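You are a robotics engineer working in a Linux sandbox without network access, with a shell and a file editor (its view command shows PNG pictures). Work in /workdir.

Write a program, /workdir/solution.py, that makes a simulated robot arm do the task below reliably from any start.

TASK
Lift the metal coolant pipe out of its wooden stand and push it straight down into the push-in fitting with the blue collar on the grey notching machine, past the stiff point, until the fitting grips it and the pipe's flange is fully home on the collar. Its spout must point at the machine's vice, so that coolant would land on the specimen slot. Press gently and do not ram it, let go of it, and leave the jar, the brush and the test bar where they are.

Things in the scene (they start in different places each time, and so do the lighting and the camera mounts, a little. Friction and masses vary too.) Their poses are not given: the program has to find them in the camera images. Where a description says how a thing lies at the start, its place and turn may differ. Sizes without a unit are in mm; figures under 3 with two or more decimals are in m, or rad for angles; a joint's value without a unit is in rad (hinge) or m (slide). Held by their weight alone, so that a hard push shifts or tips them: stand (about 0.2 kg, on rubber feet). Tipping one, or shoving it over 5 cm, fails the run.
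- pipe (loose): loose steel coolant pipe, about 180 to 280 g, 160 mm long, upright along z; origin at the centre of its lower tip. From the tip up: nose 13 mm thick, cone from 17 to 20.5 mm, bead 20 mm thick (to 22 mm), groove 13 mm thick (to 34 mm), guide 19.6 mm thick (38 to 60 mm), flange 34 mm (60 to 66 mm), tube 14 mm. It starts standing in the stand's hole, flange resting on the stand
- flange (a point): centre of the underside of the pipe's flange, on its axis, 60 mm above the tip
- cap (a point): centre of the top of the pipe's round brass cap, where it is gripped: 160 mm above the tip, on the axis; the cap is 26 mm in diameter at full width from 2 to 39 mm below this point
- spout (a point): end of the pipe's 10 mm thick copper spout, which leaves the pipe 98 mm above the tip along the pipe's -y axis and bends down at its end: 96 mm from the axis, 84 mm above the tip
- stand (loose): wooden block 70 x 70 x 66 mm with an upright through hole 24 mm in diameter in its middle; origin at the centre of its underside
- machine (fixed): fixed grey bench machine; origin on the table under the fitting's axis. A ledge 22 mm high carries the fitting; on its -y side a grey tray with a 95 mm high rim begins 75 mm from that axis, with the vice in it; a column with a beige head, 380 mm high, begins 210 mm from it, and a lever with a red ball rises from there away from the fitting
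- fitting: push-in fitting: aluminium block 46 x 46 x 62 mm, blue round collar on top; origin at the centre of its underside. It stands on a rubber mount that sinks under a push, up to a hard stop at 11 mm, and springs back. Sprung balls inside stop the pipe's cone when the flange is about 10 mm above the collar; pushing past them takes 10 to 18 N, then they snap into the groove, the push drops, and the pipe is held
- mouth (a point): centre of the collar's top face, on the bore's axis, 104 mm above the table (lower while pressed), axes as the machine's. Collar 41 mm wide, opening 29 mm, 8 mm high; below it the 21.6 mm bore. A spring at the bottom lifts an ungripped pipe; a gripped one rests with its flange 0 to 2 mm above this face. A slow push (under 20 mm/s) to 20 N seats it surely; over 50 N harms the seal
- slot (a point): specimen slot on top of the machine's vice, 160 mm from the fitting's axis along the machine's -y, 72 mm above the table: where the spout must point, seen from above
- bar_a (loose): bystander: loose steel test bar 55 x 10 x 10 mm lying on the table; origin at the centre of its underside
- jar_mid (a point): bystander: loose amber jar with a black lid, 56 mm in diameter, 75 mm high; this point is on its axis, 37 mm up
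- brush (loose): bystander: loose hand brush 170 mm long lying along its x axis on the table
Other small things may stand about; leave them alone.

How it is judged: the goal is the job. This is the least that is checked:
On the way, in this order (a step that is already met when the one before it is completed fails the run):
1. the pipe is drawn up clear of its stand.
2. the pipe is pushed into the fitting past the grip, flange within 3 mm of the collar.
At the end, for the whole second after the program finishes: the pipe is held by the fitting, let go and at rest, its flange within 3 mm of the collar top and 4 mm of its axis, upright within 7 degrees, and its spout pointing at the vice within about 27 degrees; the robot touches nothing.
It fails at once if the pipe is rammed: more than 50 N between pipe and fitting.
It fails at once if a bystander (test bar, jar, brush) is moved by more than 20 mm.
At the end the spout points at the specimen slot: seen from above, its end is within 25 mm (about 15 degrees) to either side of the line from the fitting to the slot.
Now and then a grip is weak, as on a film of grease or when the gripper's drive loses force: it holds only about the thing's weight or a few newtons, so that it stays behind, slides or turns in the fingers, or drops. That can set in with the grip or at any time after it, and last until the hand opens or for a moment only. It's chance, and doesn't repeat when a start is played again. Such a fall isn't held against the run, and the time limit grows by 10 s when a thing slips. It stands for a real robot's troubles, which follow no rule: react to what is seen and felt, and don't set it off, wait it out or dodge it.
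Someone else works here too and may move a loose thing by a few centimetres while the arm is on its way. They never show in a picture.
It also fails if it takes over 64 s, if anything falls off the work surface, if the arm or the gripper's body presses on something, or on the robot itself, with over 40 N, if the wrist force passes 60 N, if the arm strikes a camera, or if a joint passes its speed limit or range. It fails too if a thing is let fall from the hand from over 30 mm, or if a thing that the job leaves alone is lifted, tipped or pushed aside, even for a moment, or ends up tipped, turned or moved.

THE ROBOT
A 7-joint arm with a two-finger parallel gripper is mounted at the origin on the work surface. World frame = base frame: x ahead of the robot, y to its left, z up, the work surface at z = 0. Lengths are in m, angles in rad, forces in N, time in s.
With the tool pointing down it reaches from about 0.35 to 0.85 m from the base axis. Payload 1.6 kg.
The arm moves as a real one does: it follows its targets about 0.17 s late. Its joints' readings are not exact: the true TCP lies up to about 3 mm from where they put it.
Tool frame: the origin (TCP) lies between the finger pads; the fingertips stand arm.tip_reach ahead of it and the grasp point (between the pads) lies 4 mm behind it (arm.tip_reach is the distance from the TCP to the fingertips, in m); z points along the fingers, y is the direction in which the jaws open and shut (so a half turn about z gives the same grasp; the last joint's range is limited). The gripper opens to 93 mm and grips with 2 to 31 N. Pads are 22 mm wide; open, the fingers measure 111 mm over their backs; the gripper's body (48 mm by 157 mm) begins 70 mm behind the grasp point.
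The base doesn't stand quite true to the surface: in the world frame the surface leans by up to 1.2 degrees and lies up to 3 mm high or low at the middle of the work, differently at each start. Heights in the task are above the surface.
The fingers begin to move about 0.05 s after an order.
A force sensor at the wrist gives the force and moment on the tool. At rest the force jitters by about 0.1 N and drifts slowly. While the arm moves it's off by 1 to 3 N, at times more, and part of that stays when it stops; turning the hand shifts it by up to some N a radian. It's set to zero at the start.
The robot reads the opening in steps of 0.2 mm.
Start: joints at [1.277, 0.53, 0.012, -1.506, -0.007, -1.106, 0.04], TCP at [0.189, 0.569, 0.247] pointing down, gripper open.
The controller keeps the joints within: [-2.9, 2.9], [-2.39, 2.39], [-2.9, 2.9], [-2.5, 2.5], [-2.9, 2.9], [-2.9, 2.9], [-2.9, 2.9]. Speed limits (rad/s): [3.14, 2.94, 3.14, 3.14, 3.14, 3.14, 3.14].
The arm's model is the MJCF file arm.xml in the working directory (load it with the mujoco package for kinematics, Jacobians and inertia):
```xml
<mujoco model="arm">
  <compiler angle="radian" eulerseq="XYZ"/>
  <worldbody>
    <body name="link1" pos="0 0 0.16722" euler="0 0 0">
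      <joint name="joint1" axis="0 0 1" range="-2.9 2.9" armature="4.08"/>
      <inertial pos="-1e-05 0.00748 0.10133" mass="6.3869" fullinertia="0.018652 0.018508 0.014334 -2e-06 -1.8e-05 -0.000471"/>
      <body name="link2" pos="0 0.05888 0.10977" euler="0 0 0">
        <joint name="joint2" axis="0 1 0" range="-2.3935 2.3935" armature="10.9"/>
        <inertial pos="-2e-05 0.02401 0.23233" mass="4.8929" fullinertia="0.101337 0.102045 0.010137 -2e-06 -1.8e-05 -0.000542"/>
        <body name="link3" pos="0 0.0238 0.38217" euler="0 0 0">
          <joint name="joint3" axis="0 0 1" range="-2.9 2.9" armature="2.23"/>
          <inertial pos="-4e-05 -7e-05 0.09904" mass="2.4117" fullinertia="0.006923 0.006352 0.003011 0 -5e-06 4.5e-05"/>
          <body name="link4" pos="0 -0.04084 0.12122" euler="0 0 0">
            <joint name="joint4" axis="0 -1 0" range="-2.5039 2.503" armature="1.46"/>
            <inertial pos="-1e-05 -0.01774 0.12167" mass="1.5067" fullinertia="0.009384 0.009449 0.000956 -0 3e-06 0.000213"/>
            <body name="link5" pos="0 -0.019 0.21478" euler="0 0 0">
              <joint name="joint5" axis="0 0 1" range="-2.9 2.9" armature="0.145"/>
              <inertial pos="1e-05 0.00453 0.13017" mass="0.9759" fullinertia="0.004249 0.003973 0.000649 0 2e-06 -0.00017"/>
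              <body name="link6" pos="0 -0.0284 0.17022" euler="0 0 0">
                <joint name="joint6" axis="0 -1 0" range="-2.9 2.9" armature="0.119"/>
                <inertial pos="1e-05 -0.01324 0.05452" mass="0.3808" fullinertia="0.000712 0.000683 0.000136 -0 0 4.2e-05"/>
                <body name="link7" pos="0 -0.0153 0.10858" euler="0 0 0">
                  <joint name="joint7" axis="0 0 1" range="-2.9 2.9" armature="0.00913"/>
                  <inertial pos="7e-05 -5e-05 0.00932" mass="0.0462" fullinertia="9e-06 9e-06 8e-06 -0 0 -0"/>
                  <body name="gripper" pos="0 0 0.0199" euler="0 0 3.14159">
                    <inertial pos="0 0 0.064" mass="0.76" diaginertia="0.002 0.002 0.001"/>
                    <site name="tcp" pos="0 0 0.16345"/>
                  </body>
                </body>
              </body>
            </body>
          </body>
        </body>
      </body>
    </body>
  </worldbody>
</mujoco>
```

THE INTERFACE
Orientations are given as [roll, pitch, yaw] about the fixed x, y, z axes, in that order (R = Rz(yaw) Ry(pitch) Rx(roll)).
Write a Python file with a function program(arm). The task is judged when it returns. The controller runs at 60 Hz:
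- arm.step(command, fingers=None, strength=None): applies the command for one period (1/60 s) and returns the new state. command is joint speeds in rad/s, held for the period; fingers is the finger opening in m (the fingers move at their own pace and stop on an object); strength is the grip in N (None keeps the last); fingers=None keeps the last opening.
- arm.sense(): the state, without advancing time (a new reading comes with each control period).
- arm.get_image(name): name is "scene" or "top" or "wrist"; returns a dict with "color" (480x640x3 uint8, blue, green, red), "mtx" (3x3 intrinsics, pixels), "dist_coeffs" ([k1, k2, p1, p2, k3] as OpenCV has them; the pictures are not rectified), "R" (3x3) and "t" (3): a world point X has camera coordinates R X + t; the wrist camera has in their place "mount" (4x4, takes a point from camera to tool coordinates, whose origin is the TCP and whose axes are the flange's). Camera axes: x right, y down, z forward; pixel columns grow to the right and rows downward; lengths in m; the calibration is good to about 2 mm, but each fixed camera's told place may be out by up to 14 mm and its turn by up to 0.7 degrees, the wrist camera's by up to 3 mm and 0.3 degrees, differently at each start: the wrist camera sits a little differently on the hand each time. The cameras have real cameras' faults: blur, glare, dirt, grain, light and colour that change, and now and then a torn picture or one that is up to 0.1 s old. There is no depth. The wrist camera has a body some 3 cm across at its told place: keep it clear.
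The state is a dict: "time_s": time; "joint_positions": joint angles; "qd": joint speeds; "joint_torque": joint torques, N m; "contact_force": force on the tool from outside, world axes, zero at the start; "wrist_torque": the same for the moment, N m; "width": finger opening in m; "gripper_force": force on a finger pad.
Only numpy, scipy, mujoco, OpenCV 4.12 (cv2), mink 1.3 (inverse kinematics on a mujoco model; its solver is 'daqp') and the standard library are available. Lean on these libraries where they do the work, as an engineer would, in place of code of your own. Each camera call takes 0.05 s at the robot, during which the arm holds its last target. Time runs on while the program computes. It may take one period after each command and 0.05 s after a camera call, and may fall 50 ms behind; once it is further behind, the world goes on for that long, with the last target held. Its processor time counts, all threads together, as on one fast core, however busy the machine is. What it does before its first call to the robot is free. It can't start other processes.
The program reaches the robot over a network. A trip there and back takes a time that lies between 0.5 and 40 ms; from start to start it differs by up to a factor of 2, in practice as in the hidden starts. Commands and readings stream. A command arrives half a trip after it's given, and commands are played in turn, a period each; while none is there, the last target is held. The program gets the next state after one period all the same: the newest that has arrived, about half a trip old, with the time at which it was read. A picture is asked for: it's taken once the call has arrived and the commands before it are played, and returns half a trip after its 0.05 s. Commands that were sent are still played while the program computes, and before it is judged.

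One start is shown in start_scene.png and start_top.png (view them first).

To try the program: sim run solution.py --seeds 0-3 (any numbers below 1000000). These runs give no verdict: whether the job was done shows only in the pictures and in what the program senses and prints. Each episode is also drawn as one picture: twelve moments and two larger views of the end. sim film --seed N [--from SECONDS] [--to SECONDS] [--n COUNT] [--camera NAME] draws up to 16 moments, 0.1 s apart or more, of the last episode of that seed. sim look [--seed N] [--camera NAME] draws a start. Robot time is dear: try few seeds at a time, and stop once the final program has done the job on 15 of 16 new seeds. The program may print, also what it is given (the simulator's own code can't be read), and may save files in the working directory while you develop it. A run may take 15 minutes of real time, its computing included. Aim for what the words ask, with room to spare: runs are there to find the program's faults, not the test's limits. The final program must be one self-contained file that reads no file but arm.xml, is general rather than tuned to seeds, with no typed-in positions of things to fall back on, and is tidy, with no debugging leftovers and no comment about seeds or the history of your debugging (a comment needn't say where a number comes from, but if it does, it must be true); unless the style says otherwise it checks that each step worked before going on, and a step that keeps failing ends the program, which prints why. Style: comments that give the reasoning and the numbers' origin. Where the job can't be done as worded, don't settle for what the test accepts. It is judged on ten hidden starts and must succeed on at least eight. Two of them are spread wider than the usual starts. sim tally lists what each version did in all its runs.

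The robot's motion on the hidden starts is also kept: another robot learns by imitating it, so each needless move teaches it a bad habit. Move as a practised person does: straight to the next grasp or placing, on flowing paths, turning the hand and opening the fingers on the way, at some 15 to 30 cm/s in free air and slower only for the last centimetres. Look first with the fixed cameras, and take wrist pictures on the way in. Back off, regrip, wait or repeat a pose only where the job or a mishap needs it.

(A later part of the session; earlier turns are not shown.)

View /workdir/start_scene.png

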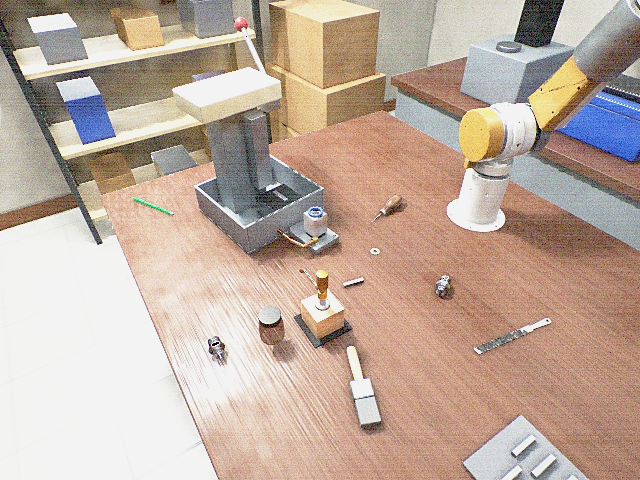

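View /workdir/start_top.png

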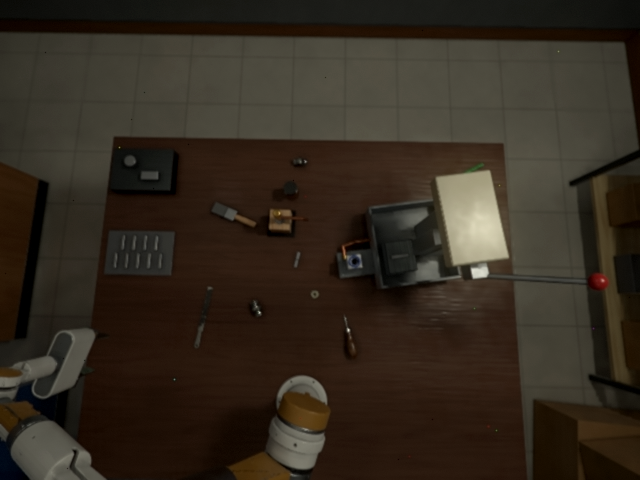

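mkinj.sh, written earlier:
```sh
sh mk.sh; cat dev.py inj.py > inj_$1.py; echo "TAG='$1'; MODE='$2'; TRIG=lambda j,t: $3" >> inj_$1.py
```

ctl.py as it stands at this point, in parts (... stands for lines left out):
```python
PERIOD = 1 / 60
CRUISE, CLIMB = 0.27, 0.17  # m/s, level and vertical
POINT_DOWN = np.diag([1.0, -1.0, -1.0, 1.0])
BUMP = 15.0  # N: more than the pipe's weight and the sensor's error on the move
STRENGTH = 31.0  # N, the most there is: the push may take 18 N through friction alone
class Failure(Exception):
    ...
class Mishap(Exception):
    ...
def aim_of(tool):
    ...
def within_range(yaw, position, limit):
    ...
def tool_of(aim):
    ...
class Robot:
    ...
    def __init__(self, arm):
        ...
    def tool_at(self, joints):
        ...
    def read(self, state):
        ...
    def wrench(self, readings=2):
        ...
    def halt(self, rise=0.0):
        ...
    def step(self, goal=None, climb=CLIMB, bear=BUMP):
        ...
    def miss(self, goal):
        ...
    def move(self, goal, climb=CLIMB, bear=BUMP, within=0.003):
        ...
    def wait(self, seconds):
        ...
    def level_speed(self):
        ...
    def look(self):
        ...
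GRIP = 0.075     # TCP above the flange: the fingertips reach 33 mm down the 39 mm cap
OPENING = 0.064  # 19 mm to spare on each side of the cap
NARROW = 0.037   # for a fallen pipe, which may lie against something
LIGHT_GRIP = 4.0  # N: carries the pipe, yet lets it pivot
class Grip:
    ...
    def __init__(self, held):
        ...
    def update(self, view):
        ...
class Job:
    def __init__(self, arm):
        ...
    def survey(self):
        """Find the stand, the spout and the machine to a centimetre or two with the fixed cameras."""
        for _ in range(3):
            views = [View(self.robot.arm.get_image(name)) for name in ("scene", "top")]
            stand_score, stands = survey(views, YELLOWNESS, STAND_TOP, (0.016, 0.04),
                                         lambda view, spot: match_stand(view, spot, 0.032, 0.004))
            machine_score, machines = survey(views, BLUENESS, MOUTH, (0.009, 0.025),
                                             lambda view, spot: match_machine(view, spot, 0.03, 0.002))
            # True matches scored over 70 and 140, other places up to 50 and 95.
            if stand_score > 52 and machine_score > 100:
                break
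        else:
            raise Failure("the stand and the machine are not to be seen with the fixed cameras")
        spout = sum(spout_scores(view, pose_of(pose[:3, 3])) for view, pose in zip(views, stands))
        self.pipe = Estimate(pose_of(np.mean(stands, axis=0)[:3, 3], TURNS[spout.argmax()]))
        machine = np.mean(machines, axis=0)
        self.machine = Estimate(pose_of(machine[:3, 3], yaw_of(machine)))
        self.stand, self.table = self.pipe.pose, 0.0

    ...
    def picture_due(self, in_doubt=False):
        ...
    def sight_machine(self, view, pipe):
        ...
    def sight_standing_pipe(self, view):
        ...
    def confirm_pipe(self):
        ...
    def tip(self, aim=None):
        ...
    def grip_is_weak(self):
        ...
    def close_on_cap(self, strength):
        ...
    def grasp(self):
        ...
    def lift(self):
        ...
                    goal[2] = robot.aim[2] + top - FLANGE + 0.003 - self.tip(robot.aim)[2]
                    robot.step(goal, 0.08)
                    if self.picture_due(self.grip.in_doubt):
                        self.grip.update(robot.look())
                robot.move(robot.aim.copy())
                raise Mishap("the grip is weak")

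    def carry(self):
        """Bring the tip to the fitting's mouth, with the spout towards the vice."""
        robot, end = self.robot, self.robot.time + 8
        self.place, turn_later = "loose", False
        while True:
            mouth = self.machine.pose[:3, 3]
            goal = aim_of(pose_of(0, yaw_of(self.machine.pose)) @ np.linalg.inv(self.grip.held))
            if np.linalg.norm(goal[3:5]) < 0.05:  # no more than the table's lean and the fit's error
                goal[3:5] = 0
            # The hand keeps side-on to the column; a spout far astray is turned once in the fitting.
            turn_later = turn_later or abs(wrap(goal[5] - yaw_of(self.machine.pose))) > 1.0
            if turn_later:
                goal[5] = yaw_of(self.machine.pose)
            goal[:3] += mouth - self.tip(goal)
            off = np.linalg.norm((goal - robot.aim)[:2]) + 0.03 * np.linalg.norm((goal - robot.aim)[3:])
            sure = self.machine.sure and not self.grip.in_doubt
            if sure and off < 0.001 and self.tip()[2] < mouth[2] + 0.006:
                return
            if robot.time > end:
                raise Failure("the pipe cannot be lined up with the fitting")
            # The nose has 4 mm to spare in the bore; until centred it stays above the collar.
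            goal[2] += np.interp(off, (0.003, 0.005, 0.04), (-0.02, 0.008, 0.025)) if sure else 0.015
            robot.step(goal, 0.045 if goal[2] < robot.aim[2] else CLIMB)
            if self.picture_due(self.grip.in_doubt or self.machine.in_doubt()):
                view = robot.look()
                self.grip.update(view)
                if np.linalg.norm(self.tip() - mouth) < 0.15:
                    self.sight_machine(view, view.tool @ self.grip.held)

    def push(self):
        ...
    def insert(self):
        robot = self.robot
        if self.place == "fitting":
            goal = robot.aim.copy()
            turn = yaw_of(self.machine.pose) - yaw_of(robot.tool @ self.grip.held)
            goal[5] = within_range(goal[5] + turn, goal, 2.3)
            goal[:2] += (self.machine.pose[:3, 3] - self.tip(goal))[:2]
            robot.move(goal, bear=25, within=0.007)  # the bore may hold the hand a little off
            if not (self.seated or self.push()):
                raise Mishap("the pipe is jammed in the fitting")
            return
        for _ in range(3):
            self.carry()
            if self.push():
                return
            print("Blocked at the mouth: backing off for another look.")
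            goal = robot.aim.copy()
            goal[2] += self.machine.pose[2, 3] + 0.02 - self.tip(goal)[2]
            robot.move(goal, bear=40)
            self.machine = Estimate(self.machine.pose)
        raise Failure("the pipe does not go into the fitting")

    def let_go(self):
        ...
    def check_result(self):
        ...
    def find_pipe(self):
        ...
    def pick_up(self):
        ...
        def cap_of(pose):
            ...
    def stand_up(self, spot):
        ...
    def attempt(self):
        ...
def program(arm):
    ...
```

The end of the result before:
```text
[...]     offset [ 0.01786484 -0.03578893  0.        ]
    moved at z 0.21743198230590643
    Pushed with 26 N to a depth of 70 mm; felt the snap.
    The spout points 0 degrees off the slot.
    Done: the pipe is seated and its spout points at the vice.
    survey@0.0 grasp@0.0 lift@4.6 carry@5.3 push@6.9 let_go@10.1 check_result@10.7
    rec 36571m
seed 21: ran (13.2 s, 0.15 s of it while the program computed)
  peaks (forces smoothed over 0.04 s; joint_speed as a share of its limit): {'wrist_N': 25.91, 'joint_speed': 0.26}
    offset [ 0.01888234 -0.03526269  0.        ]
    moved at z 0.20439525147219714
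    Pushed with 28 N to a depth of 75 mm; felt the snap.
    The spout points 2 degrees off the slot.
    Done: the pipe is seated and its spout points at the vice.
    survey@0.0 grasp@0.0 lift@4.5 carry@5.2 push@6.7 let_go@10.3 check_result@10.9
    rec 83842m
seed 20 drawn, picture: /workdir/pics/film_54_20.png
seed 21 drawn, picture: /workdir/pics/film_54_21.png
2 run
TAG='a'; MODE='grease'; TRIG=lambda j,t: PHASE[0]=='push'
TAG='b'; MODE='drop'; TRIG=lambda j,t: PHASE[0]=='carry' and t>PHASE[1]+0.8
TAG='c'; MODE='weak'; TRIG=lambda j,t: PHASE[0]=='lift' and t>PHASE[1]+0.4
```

```bash
cd /workdir && sh mkinj.sh a grease "PHASE[0]=='push'"; sh mkinj.sh b drop "PHASE[0]=='carry' and t>PHASE[1]+0.8"; sim run inj_a.py --seeds 22 | grep -v "^  printed"; sim run inj_b.py --seeds 12,15,23 | grep -v "^  printed"
```

```text
seed 22: ran (15.6 s, 0.09 s of it while the program computed)
  peaks (forces smoothed over 0.04 s; joint_speed as a share of its limit): {'wrist_N': 23.29, 'joint_speed': 0.3}
    fault on 6.925
    Mishap: the fingers slide on the cap; the pipe's place is now: fitting.
    Pushed with 23 N to a depth of 69 mm; felt the snap.
    The spout points 0 degrees off the slot.
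    Done: the pipe is seated and its spout points at the vice.
    survey@0.0 grasp@0.0 lift@3.4 carry@4.1 push@6.9 let_go@9.7 find_pipe@10.2 grasp@10.4 push@11.0 let_go@12.8 check_result@13.4
    rec 48450a
seed 22 drawn, picture: /workdir/pics/film_55_22.png
1 run
seed 12: ran (28.99 s, 0.88 s of it while the program computed)
  peaks (forces smoothed over 0.04 s; joint_speed as a share of its limit): {'wrist_N': 26.06, 'joint_speed': 0.57}
    fault on 5.3333
    Mishap: the pipe slipped out of the fingers; the pipe's place is now: loose.
    Pushed with 27 N to a depth of 68 mm; felt the snap.
    The spout points 56 degrees off the slot.
    Mishap: the spout has to be turned; the pipe's place is now: fitting.
    The spout points 4 degrees off the slot.
    Done: the pipe is seated and its spout points at the vice.
    survey@0.0 grasp@0.0 lift@3.8 carry@4.5 let_go@5.8 find_pipe@6.0 pick_up@6.7 stand_up@12.9 carry@16.6 push@18.8 let_go@22.1 check_result@22.7 grasp@23.6 let_go@26.6 check_result@26.8
    rec 74610b
seed 15: ran (31.58 s, 0.81 s of it while the program computed)
  peaks (forces smoothed over 0.04 s; joint_speed as a share of its limit): {'wrist_N': 23.19, 'joint_speed': 0.49}
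    fault on 5.1
    Mishap: the pipe slipped out of the fingers; the pipe's place is now: loose.
    Pushed with 26 N to a depth of 72 mm; felt the snap.
    The spout points 168 degrees off the slot.
    Mishap: the spout has to be turned; the pipe's place is now: fitting.
    The spout points 3 degrees off the slot.
    Done: the pipe is seated and its spout points at the vice.
    survey@0.0 grasp@0.0 lift@3.4 carry@4.3 let_go@5.5 find_pipe@5.8 pick_up@5.9 stand_up@12.3 carry@16.0 push@18.6 let_go@22.3 check_result@22.9 grasp@23.6 let_go@29.3 check_result@29.4
    rec 89910b
seed 23: ran (32.48 s, 1.43 s of it while the program computed)
  peaks (forces smoothed over 0.04 s; joint_speed as a share of its limit): {'wrist_N': 13.35, 'joint_speed': 0.46}
    fault on 4.9083
    Mishap: the pipe slipped out of the fingers; the pipe's place is now: loose.
    Mishap: the fingers did not close on the cap; the pipe's place is now: loose.
    Blocked at the mouth: backing off for another look.
    Blocked at the mouth: backing off for another look.
    Blocked at the mouth: backing off for another look.
    Stopped: the pipe does not go into the fitting.
    survey@0.0 grasp@0.0 lift@3.4 carry@4.1 let_go@5.3 find_pipe@5.5 pick_up@5.8 let_go@12.3 find_pipe@12.5 pick_up@12.5 stand_up@19.5 carry@23.2 push@26.1 carry@27.1 push@27.8 carry@29.1 push@29.8
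    rec 46319b
seed 12 drawn, picture: /workdir/pics/film_58_12.png
seed 15 drawn, picture: /workdir/pics/film_58_15.png
seed 23 drawn, picture: /workdir/pics/film_58_23.png
3 run
```

View /workdir/pics/film_58_23.png

```bash
cd /workdir && python an.py "R=load('46319b'); fits(R); n=len(R['views']); ids=[i for i,v in enumerate(R['views']) if v['t']>5.5]; sheet(R,ids[:3]+ids[5:7]+[i for i in ids if R['views'][i]['t']>22][:11])" | cut -c1-170 | awk '$2>5.5'; python an.py "R=load('46319b'); states(R,25.5,27.5,5)"
```

View /workdir/z1.png

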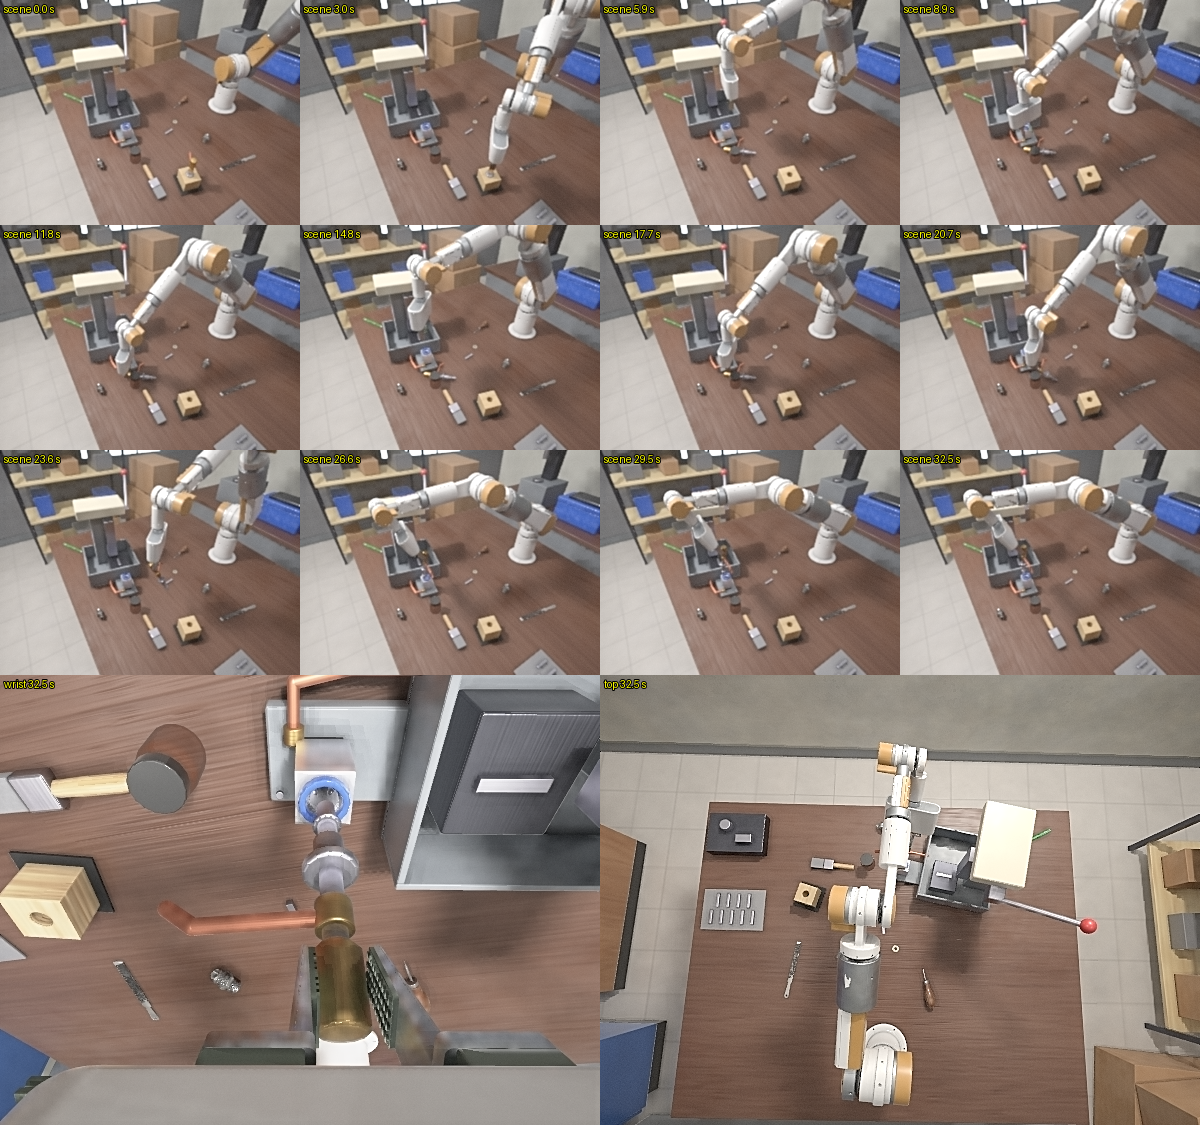

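```text
13  6.50 lying   [639.7  74.6  20.8] [43.3 89.6  1.2] 0.43  tcp [656.7 -12.9 270.1]
13  6.50 lying   [640.1  74.1  20.7] [ 70.1 -88.8  67.5] 0.35  tcp [656.7 -12.9 270.1]
13  6.50 lying   [639.9 -23.   22.2] [-173.6   89.7 -100.8] 0.16  tcp [656.7 -12.9 270.1]
14  8.83 lying   [641.4  70.   19.1] [69.8 87.7 28.5] 0.27  tcp [700.2  20.9 140.6]
15  9.15 lying   [641.2  71.2  17.1] [44.4 87.1  2.8] 0.31  tcp [700.6  21.2 122.4]
16  9.43 lying   [645.   69.9  15.2] [ 10.   87.1 -32.2] 0.33  tcp [700.8  20.4 103.8]
17  9.72 lying   [645.7  70.7  15.4] [ -64.3   85.1 -107.3] 0.33  tcp [701.3  19.5 100.3]
18 10.04 lying   [646.7  70.6  15.4] [ -75.6   83.3 -118.9] 0.35  tcp [703.7  17.1  95.9]
19 10.36 lying   [645.   71.5  13.7] [ -78.1   81.  -121.2] 0.27  tcp [705.1  16.2  80.6]
20 14.74 lying   [643.6  73.4  19.9] [ 29.5  89.  -14.2] 0.41  tcp [705.   16.3 269.7]
20 14.74 lying   [645.5  71.6  21.2] [ 78.9 -89.5  57.9] 0.33  tcp [705.   16.3 269.7]
20 14.74 lying   [695.   50.1  21.7] [-144.    89.8  136.3] 0.15  tcp [705.   16.3 269.7]
21 15.37 lying   [643.6  73.4  18.2] [ 21.5  88.2 -22.1] 0.42  tcp [705.2  16.4 270.2]
22 15.68 lying   [641.7  74.6  16.7] [ 15.4  87.6 -28.3] 0.45  tcp [700.8  19.7 262.9]
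23 16.00 lying   [643.9  73.3  15.6] [ 32.7  86.5 -11. ] 0.40  tcp [693.   26.7 227.9]
24 16.32 lying   [643.8  72.9  15.1] [37.7 85.8 -6.1] 0.41  tcp [693.1  27.1 189. ]
25 16.63 lying   [644.1  72.9  14.8] [44.4 85.1  0.3] 0.36  tcp [693.2  26.9 151.3]
26 16.96 lying   [644.   72.4  15.3] [61.9 83.3 17.9] 0.36  tcp [693.1  26.1 112.5]
27 17.27 lying   [645.4  71.8  13. ] [73.8 76.2 30. ] 0.32  tcp [693.4  25.6  92. ]
28 17.59 lying   [645.   71.4  10.8] [75.3 72.8 31.7] 0.34  tcp [693.2  25.2  75.7]
29 23.19 pipe    [583.6 132.6 187.4] [ -0.2 -28.  135.8] 0.64  tcp [602.8 113.8 255.1] held [27.  -0.1 67.6] [ -0.1 -28.1   0. ]
29 23.19 pipe    [583.  132.8 190.2] [ -0.2 -27.3 135.8] 0.55  tcp [602.8 113.8 255.1] held [27.5 -0.4 64.8] [ -0.1 -27.4   0. ]
29 23.19 pipe    [582.3 133.  193. ] [ -0.2 -26.9 135.8] 0.52  tcp [602.8 113.8 255.1] held [28.2 -0.7 62.1] [ -0.1 -27.    0. ]
30 23.51 pipe    [583.  132.4 194. ] [  0.  -28.1 135.7] 0.58  tcp [602.3 113.7 261.6] held [26.8 -0.2 67.6] [ -0.  -28.1   0. ]
31 23.82 pipe    [598.9 108.  187.9] [ -0.1 -26.9 127.1] 0.58  tcp [614.3  87.7 256.1] held [27.4 -0.2 67.4] [ -0.  -28.5   0. ]
32 24.14 pipe    [639.   33.5 182.3] [  0.  -22.8 105.2] 0.41  tcp [644.6  13.6 252.3] held [27.6 -0.2 67.6] [ -0.  -28.6   0. ]
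32 24.14 machine [673.9 -58.4 106.9] [ -0.1  -0.1 -12.2] 0.52  tcp [644.6  13.6 252.3]
33 24.46 pipe    [672.  -26.2 182.2] [  0.1 -17.9  82. ] 0.49  tcp [670.2 -40.7 253.9] held [27.  -0.1 67.9] [ -0.  -28.1   0. ]
33 24.46 machine [676.9 -66.8 107.1] [  0.1   0.5 -13.8] 0.50  tcp [670.2 -40.7 253.9]
34 24.58 pipe    [680.7 -38.  182. ] [  0.1 -16.7  72.9] 0.45  tcp [676.8 -50.7 254.1] held [27.8  0.1 67.8] [ -0.  -28.6   0. ]
34 24.58 machine [672.1 -56.9 103.9] [ -0.8  -0.8 -12.4] 0.42  tcp [676.8 -50.7 254.1]
35 24.70 pipe    [684.9 -44.6 181.3] [  0.1 -15.6  65.7] 0.49  tcp [680.2 -55.5 253.5] held [28.2 -0.  67.5] [ -0. -29.   0.]
35 24.70 machine [672.  -56.4 104.7] [ -0.8  -0.7 -12.3] 0.41  tcp [680.2 -55.5 253.5]
36 24.82 pipe    [685.3 -49.9 180.2] [  0.1 -13.1  60.1] 0.55  tcp [681.2 -57.6 253.6] held [26.8 -0.1 68.8] [ -0.  -27.5   0. ]
36 24.82 machine [672.1 -56.7 105.2] [ -0.3  -0.3 -11.9] 0.47  tcp [681.2 -57.6 253.6]
37 25.10 pipe    [684.9 -54.8 184.1] [ -0.  -10.7  46. ] 0.51  tcp [680.9 -58.9 257.8] held [27.3  0.  68.7] [ -0.  -27.9   0. ]
37 25.10 machine [668.4 -57.2 107.2] [ -0.4  -0.3 -15.6] 0.46  tcp [680.9 -58.9 257.8]
38 25.22 pipe    [685.5 -56.3 184.3] [-0.1 -9.5 39. ] 0.53  tcp [682.1 -58.8 258.1] held [27.4  0.  68.7] [ -0. -28.  -0.]
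38 25.22 machine [666.1 -62.4  99.4] [ -0.5  -0.2 -14.5] 0.26  tcp [682.1 -58.8 258.1]
39 25.33 pipe    [684.7 -57.  182.3] [-0.  -8.9 33.4] 0.50  tcp [681.7 -58.8 256.2] held [28.1  0.1 68.4] [ -0.  -28.5   0. ]
39 25.33 machine [671.8 -55.3 108. ] [ -0.5  -0.7 -11.2] 0.49  tcp [681.7 -58.8 256.2]
40 25.62 pipe    [681.2 -56.9 182.1] [-0.  -6.9 19.2] 0.54  tcp [680.5 -57.3 256. ] held [28.6 -0.2 68.2] [ -0. -29.   0.]
40 25.62 machine [671.9 -55.3 108. ] [ -0.3  -0.7 -11.7] 0.44  tcp [680.5 -57.3 256. ]
41 25.94 pipe    [676.9 -56.9 177.2] [-0.1 -3.5  1.3] 0.54  tcp [680.4 -56.6 251.2] held [28.9  0.2 68.2] [ -0.1 -29.1   0. ]
41 25.94 machine [672.6 -53.8 109.1] [ -1.1  -0.6 -12. ] 0.44  tcp [680.4 -56.6 251.2]
42 27.18 pipe    [673.  -55.5 185. ] [ -0.   -0.8 -11.7] 0.61  tcp [679.8 -56.9 259.1] held [29.8  0.  68.2] [ -0.  -29.7   0. ]
42 27.18 machine [675.1 -54.6 113.3] [ -1.3  -0.  -11.1] 0.47  tcp [679.8 -56.9 259.1]
43 27.46 pipe    [673.3 -55.5 188.7] [  0.   -0.5 -11.6] 0.58  tcp [680.4 -57.  262.7] held [29.4  0.  68.3] [ -0.  -29.5   0. ]
43 27.46 machine [676.  -54.5 114.8] [ -1.5   0.  -10.8] 0.53  tcp [680.4 -57.  262.7]
44 27.77 pipe    [676.2 -55.  183.9] [  0.   -0.6 -11.1] 0.61  tcp [683.2 -56.5 257.8] held [29.9  0.  68. ] [ -0.  -29.9   0. ]
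44 27.77 machine [676.5 -54.5 114.2] [ -1.5   0.2 -10.9] 0.52  tcp [683.2 -56.5 257.8]
45 29.12 pipe    [675.2 -54.5 191.8] [ -0.   -0.  -10.9] 0.58  tcp [683.  -56.  265.7] held [29.7  0.1 68.1] [ -0.  -29.7   0. ]
45 29.12 machine [675.7 -54.6 114.6] [ -1.4   0.  -11. ] 0.50  tcp [683.  -56.  265.7]
46 29.41 pipe    [676.1 -54.3 192.9] [ -0.   -0.3 -10.9] 0.60  tcp [683.5 -55.8 266.9] held [29.9  0.  68.1] [ -0.  -29.8   0. ]
46 29.41 machine [676.5 -54.6 113.9] [ -1.4  -0.  -10.9] 0.51  tcp [683.5 -55.8 266.9]
47 29.73 pipe    [677.3 -54.6 185.9] [  0.   -0.7 -11. ] 0.61  tcp [684.1 -56.  259.8] held [30.6 -0.  67.6] [ -0.  -30.4   0. ]
47 29.73 machine [676.1 -54.7 113.9] [ -1.4   0.1 -10.9] 0.50  tcp [684.1 -56.  259.8]
25.53 [680.5 -57.6 256. ] [679.9 -57.7 253.3] [-0.9 -1.1 -2.9] [ 1.4 -3.5  0.1] 23.3 30.9
25.65 [680.8 -57.1 254.8] [679.8 -57.4 252.5] [-0.2 -0.3 -2.9] [ 1.2 -3.9 -0.1] 23.3 30.9
25.73 [680.9 -57.6 252.4] [679.7 -57.  251.7] [-0.8 -0.6 -3.7] [ 0.4 -4.9  0.3] 23.3 30.9
25.82 [680.2 -56.8 251.8] [679.7 -56.9 250.6] [-1.7 -0.  -3.7] [ 0.4 -4.3  0.2] 23.3 30.9
25.94 [680.6 -56.6 250.4] [0. 0. 0.] [-0.6  0.4 -3.2] [-0.3 -4.8  0.2] 23.3 30.9
26.02 [680.8 -57.2 247.7] [679.8 -56.8 242.1] [-0.4 -1.  -4.3] [-1.  -5.2  0.4] 23.3 30.9
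26.11 [680.4 -57.1 244.8] [679.8 -56.8 238.3] [-1.8 -1.  -1. ] [-0.  -2.5  0.1] 23.3 30.9
26.19 [680.1 -57.2 242.2] [679.7 -56.8 234.6] [-1.7  0.1  3.2] [0.9 1.1 0. ] 23.3 30.9
26.27 [680.  -57.1 239.4] [679.5 -56.8 232.8] [-1.6 -0.1  6.8] [1.7 5.  0.1] 23.3 30.9
26.36 [679.8 -57.1 237.2] [679.2 -56.7 231.5] [-1.5 -0.   7.9] [ 2.2  6.4 -0.2] 23.3 31.0
26.44 [679.6 -57.  236.1] [678.8 -56.6 230.3] [-1.8 -0.4  8.7] [ 2.4  7.4 -0.1] 23.3 31.0
26.52 [679.3 -56.8 235. ] [679.4 -56.9 235.4] [-2.1 -0.2 11. ] [2.7 9.3 0.1] 23.3 31.0
26.61 [678.9 -56.7 234.5] [679.4 -56.9 239. ] [-2.1 -0.   8.6] [2.  7.3 0.3] 23.3 31.0
26.69 [679.1 -56.7 236.8] [679.4 -56.9 246.6] [-1.2 -0.7  3.2] [0.9 1.7 0.2] 23.3 31.0
26.77 [679.7 -56.6 240.8] [679.4 -56.9 252.9] [-0.8 -0.7 -2.2] [-1.2 -4.9  0.1] 23.3 31.0
26.86 [679.8 -56.6 246.1] [679.4 -56.9 257.1] [-0.3 -0.5 -4.2] [-1.4 -5.1  0.1] 23.3 30.9
26.94 [679.8 -56.7 251.3] [679.4 -56.9 259.6] [-0.  -0.7 -3.2] [-1.3 -5.   0.5] 23.3 30.9
27.02 [679.9 -56.9 255.7] [679.4 -56.9 260.8] [-0.7  0.2 -2.8] [-1.5 -5.4  0.3] 23.3 30.9
27.11 [679.8 -56.9 258.6] [679.4 -56.9 261.3] [-0.8 -0.5 -2.2] [-1.3 -5.2  0.3] 23.3 30.9
27.27 [679.6 -56.9 260.8] [680.7 -56.6 261.5] [-0.7 -0.5 -2.9] [-1.3 -5.2  0. ] 23.3 30.9
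27.36 [679.7 -56.9 261.8] [682.  -56.3 261.8] [-1.3 -0.6 -3.2] [-1.3 -4.9  0.2] 23.3 30.9
27.48 [681.6 -57.2 262.9] [682.6 -56.2 261.7] [-0.3 -0.9 -2.5] [-1.2 -5.1  0.2] 23.3 30.9
```

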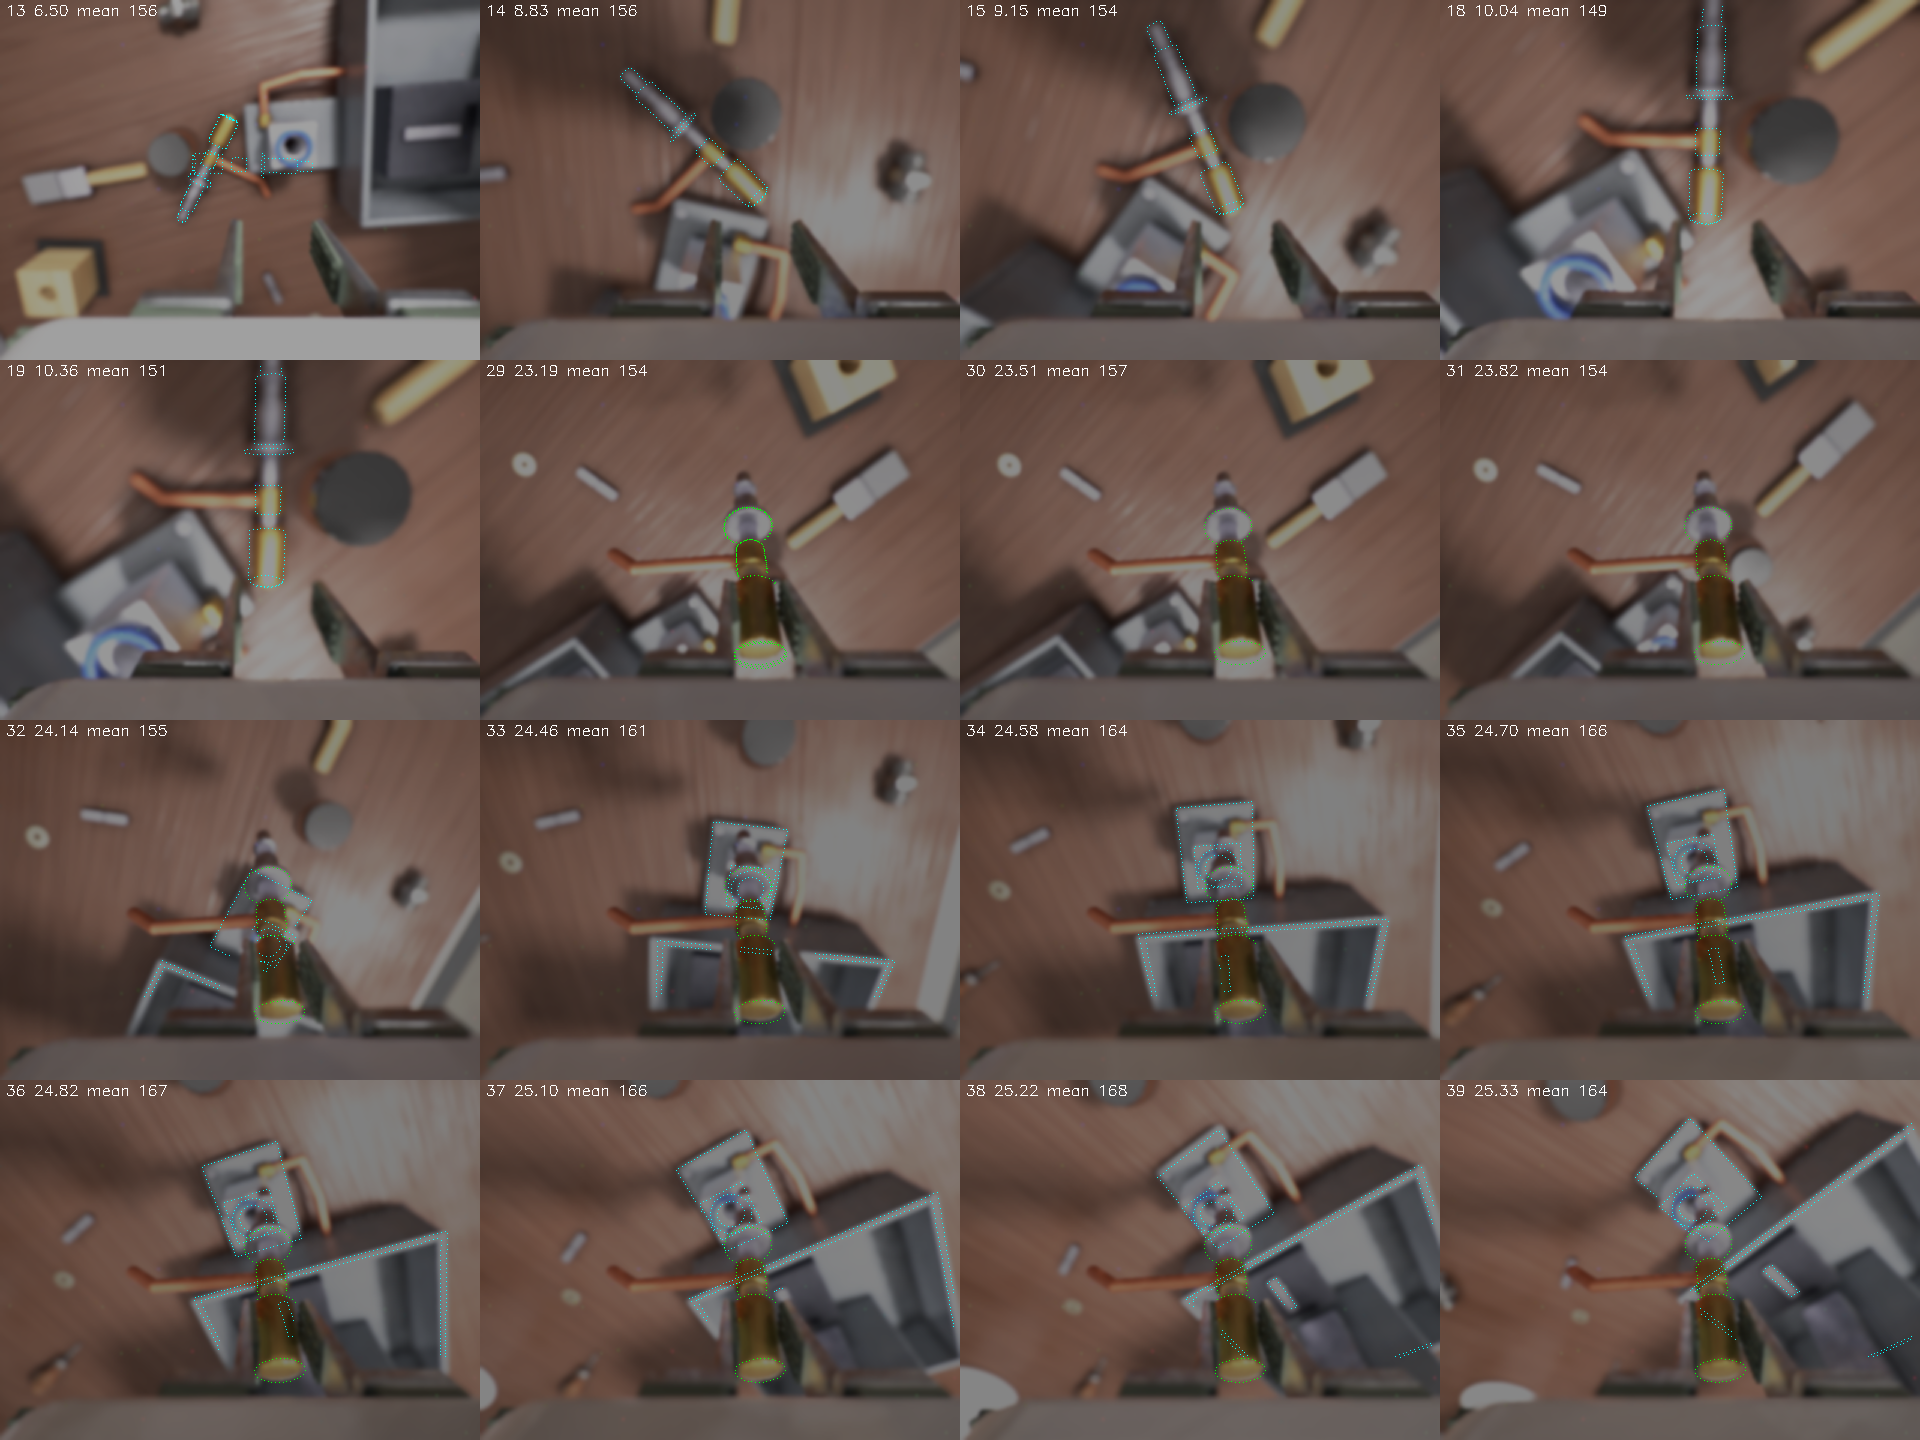

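```bash
cd /workdir && python - <<'E'
c=open('ctl.py').read()
def rep(a,b):
    global c
    assert c.count(a)==1,a
    c=c.replace(a,b)
rep('''    def carry(self):
        """Bring the tip to the fitting's mouth, with the spout towards the vice."""''','''    def carry(self, aside):
        """Bring the tip to the fitting's mouth, `aside` along its x, with the spout towards the vice."""''')
rep('''            mouth = self.machine.pose[:3, 3]
            goal = aim_of(pose_of(0''','''            mouth = place(self.machine.pose, (aside, 0, 0))
            goal = aim_of(pose_of(0''')
rep('''        for _ in range(3):
            self.carry()
''','''        # The pipe's swing between the pads is what the camera sees least well, so further
        # tries search that way, in steps a little under the 8.6 mm of the nose's play.
        for aside in (0.0, 0.007, -0.007, 0.014, -0.014):
            self.carry(aside)
''')
open('ctl.py','w').write(c)
E
sh mkinj.sh b drop "PHASE[0]=='carry' and t>PHASE[1]+0.8"; sim run inj_b.py --seeds 23-25 | grep -v "^  printed"; sim tally | tail -3
```

```text
seed 23: ran (41.43 s, 1.52 s of it while the program computed)
  peaks (forces smoothed over 0.04 s; joint_speed as a share of its limit): {'wrist_N': 23.11, 'joint_speed': 0.48}
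    fault on 4.9167
    Mishap: the pipe slipped out of the fingers; the pipe's place is now: loose.
    Mishap: the pipe slipped out of the fingers; the pipe's place is now: loose.
    Pushed with 26 N to a depth of 71 mm; felt the snap.
    The spout points 171 degrees off the slot.
    Mishap: the spout has to be turned; the pipe's place is now: fitting.
    The spout points 4 degrees off the slot.
    Done: the pipe is seated and its spout points at the vice.
    survey@0.0 grasp@0.0 lift@3.4 carry@4.1 let_go@5.3 find_pipe@5.5 pick_up@5.7 stand_up@12.3 let_go@14.8 find_pipe@14.9 pick_up@14.9 stand_up@21.9 carry@25.5 push@28.6 let_go@32.1 check_result@32.8 grasp@33.6 let_go@39.0 check_result@39.1
    rec 46319b
seed 24: ran (14.02 s, 1.45 s of it while the program computed)
  peaks (forces smoothed over 0.04 s; joint_speed as a share of its limit): {'wrist_N': 0.79, 'joint_speed': 0.27}
    Mishap: the pipe is not to be seen where it should stand; the pipe's place is now: loose.
    Stopped: the fallen pipe is not to be seen lying on the table.
    survey@0.0 grasp@0.0 let_go@7.0 find_pipe@7.0 pick_up@7.5
    rec 13922b
seed 25: ran (22.61 s, 1.72 s of it while the program computed)
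  peaks (forces smoothed over 0.04 s; joint_speed as a share of its limit): {'wrist_N': 3.63, 'joint_speed': 0.4}
    fault on 5.3583
    Mishap: the pipe slipped out of the fingers; the pipe's place is now: loose.
    Stopped: the fallen pipe cannot be made out from above.
    survey@0.0 grasp@0.0 lift@3.9 carry@4.5 let_go@5.8 find_pipe@6.0 pick_up@6.8
    rec 60495b
seed 23 drawn, picture: /workdir/pics/film_61_23.png
seed 24 drawn, picture: /workdir/pics/film_61_24.png
seed 25 drawn, picture: /workdir/pics/film_61_25.png
3 run
version 18, inj_b.py: 3 runs, on seeds 12,15,23; peak wrist force 26 N, highest fall 81 mm, largest shift of a thing to be left alone 0 mm
version 19, inj_b.py: 3 runs, on seeds 23-25; peak wrist force 23 N, highest fall 98 mm, largest shift of a thing to be left alone 7 mm
The program as it stands hasn't run.
```

View /workdir/pics/film_61_24.png

```bash
cd /workdir && python an.py "R=load('13922b'); fits(R); sheet(R,range(0,12))" | cut -c1-170 | head -40
```

View /workdir/z1.png

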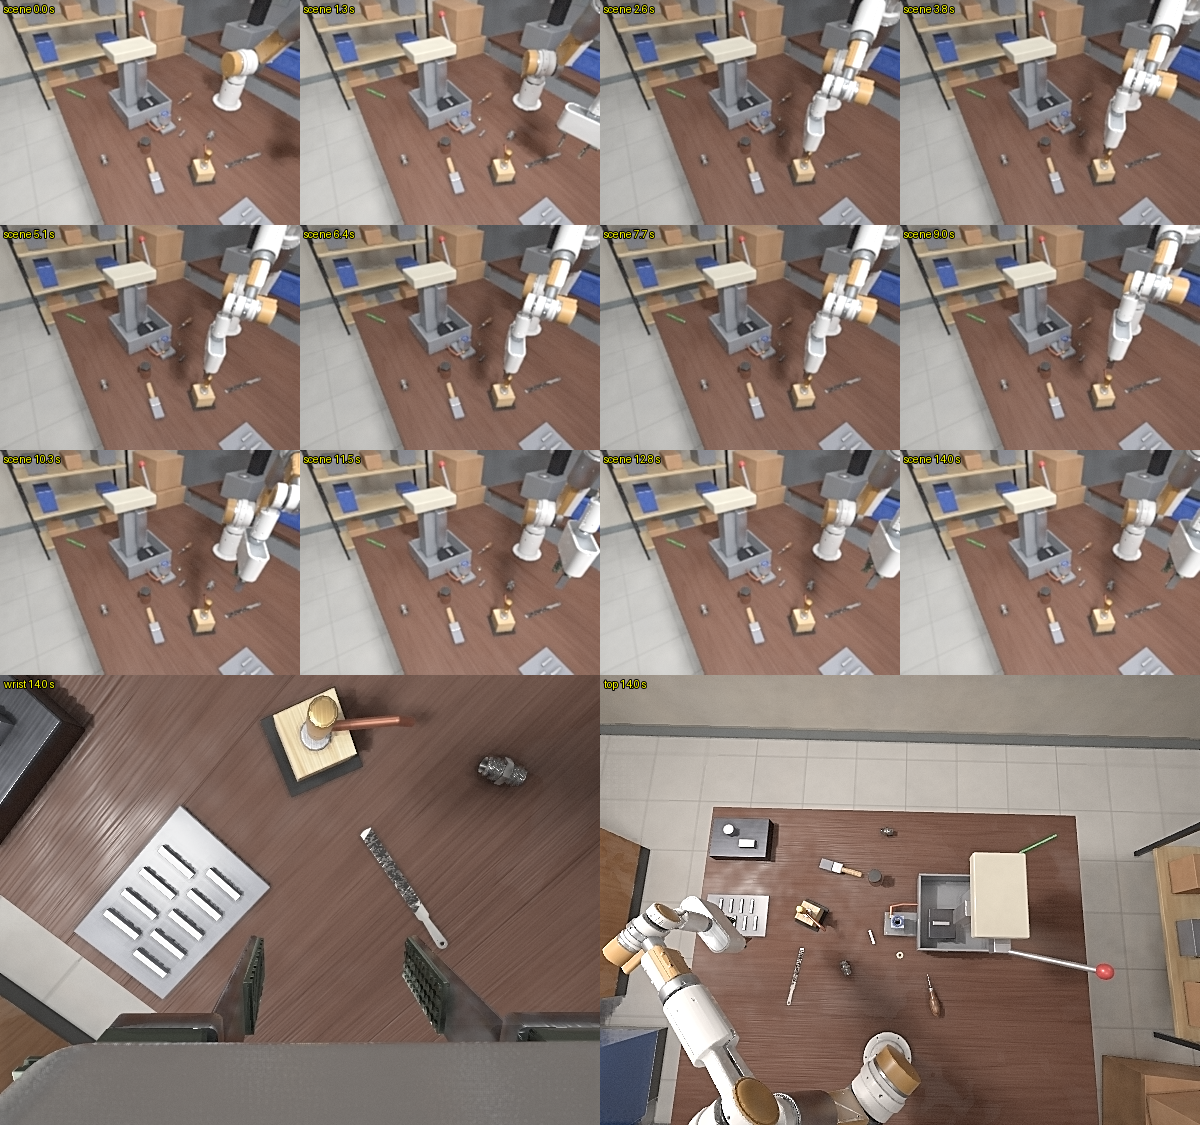

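```text
 2  1.58 stand   [511.  289.6  75.7] [-1.1 -0.7 60.5] 0.52  tcp [400.8 397.9 231.2]
 2  1.58 pipe    [510.6 290.5  75.6] [-0.2 -0.  -0. ] 0.42  tcp [400.8 397.9 231.2]
 3  1.91 stand   [520.2 293.5  89.6] [-1.   0.2 60.8] 0.72  tcp [464.3 340.5 234.8]
 3  1.91 stand   [520.5 293.7  89.9] [-0.3  0.6 60.7] 0.72  tcp [464.3 340.5 234.8]
 3  1.91 pipe    [520.8 293.6  89.9] [-0.   0.1 -0. ] 0.37  tcp [464.3 340.5 234.8]
 4  2.06 stand   [519.4 297.6  84.7] [-0.5  0.1 62. ] 0.63  tcp [485.1 318.1 231.1]
 4  2.06 pipe    [520.4 297.5  84.6] [0.1 0.2 0. ] 0.33  tcp [485.1 318.1 231.1]
 5  2.38 stand   [514.4 307.2  82.2] [ 0.8 -1.  65.4] 0.42  tcp [511.1 296.  203.7]
 5  2.38 stand   [513.4 307.6  82.8] [ 0.7 -0.4 66.2] 0.46  tcp [511.1 296.  203.7]
 5  2.38 pipe    [514.3 306.1  82.7] [0.3 0.  0. ] 0.42  tcp [511.1 296.  203.7]
 6  2.49 stand   [516.6 307.4  78.2] [ 0.3 -0.4 65.1] 0.50  tcp [516.8 295.2 195.2]
 6  2.49 pipe    [516.4 307.3  78.2] [0.1 0.  0. ] 0.19  tcp [516.8 295.2 195.2]
 7  2.59 stand   [512.9 307.7  81.4] [ 1.2 -0.5 66.3] 0.48  tcp [518.7 295.4 190.1]
 7  2.59 pipe    [513.  307.4  81.4] [0.2 0.1 0. ] 0.22  tcp [518.7 295.4 190.1]
 8  2.73 stand   [513.  307.5  83.1] [ 0.5 -0.4 66.4] 0.52  tcp [519.9 295.6 188.9]
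 8  2.73 pipe    [512.  307.9  83.1] [ 0.  -0.1 -0. ] 0.24  tcp [519.9 295.6 188.9]
 9  2.88 stand   [513.1 307.5  83.9] [ 0.4 -0.3 66.4] 0.49  tcp [520.7 295.8 194. ]
 9  2.88 pipe    [511.9 308.   84. ] [ 0.  -0.1 -0. ] 0.25  tcp [520.7 295.8 194. ]
10  3.00 stand   [513.2 307.4  83.9] [ 0.5 -0.5 66.3] 0.51  tcp [521.3 296.  201.2]
10  3.00 pipe    [512.  307.9  83.9] [ 0.  -0.1 -0. ] 0.25  tcp [521.3 296.  201.2]
11  3.12 stand   [513.1 307.4  84.1] [ 0.5 -0.5 66.3] 0.50  tcp [521.4 296.  205.7]
11  3.12 pipe    [512.1 307.8  84.1] [ 0.  -0.1 -0. ] 0.25  tcp [521.4 296.  205.7]
12  3.22 stand   [513.2 307.3  84. ] [ 0.4 -0.5 66.2] 0.51  tcp [521.2 295.8 206.7]
12  3.22 pipe    [512.5 307.6  84.1] [0.1 0.  0. ] 0.24  tcp [521.2 295.8 206.7]
13  3.32 stand   [513.1 307.3  84. ] [ 0.4 -0.5 66.2] 0.52  tcp [521.  295.6 207. ]
13  3.32 pipe    [512.8 307.5  84. ] [0.1 0.  0. ] 0.19  tcp [521.  295.6 207. ]
14  3.43 stand   [513.2 307.3  83.7] [ 0.4 -0.6 66.2] 0.52  tcp [521.  295.6 207.2]
14  3.43 pipe    [513.6 307.2  83.7] [0.1 0.1 0. ] 0.18  tcp [521.  295.6 207.2]
15  3.55 stand   [513.2 307.3  83.8] [ 0.4 -0.5 66.3] 0.52  tcp [521.  295.6 207.5]
15  3.55 pipe    [513.6 307.3  83.8] [0.1 0.1 0. ] 0.20  tcp [521.  295.6 207.5]
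16  3.66 stand   [513.3 307.3  84.2] [ 0.4 -0.5 66.3] 0.51  tcp [521.  295.6 207.8]
16  3.66 pipe    [513.7 307.3  84.1] [0.1 0.1 0. ] 0.19  tcp [521.  295.6 207.8]
17  3.77 stand   [513.2 307.3  84.2] [ 0.3 -0.6 66.3] 0.51  tcp [521.1 295.6 207.8]
17  3.77 pipe    [513.2 307.6  84.1] [0.1 0.1 0. ] 0.17  tcp [521.1 295.6 207.8]
18  3.88 stand   [513.3 307.3  84.4] [ 0.4 -0.6 66.3] 0.51  tcp [521.1 295.6 207.9]
18  3.88 pipe    [513.3 307.5  84.3] [0.1 0.1 0. ] 0.18  tcp [521.1 295.6 207.9]
19  3.99 stand   [513.3 307.3  84.3] [ 0.4 -0.6 66.4] 0.51  tcp [521.1 295.6 207.9]
19  3.99 pipe    [513.3 307.5  84.3] [0.1 0.1 0. ] 0.18  tcp [521.1 295.6 207.9]
20  4.11 stand   [513.2 307.3  84.2] [ 0.4 -0.6 66.3] 0.50  tcp [521.1 295.6 207.9]
20  4.11 pipe    [513.2 307.6  84.1] [0.1 0.1 0. ] 0.17  tcp [521.1 295.6 207.9]
```

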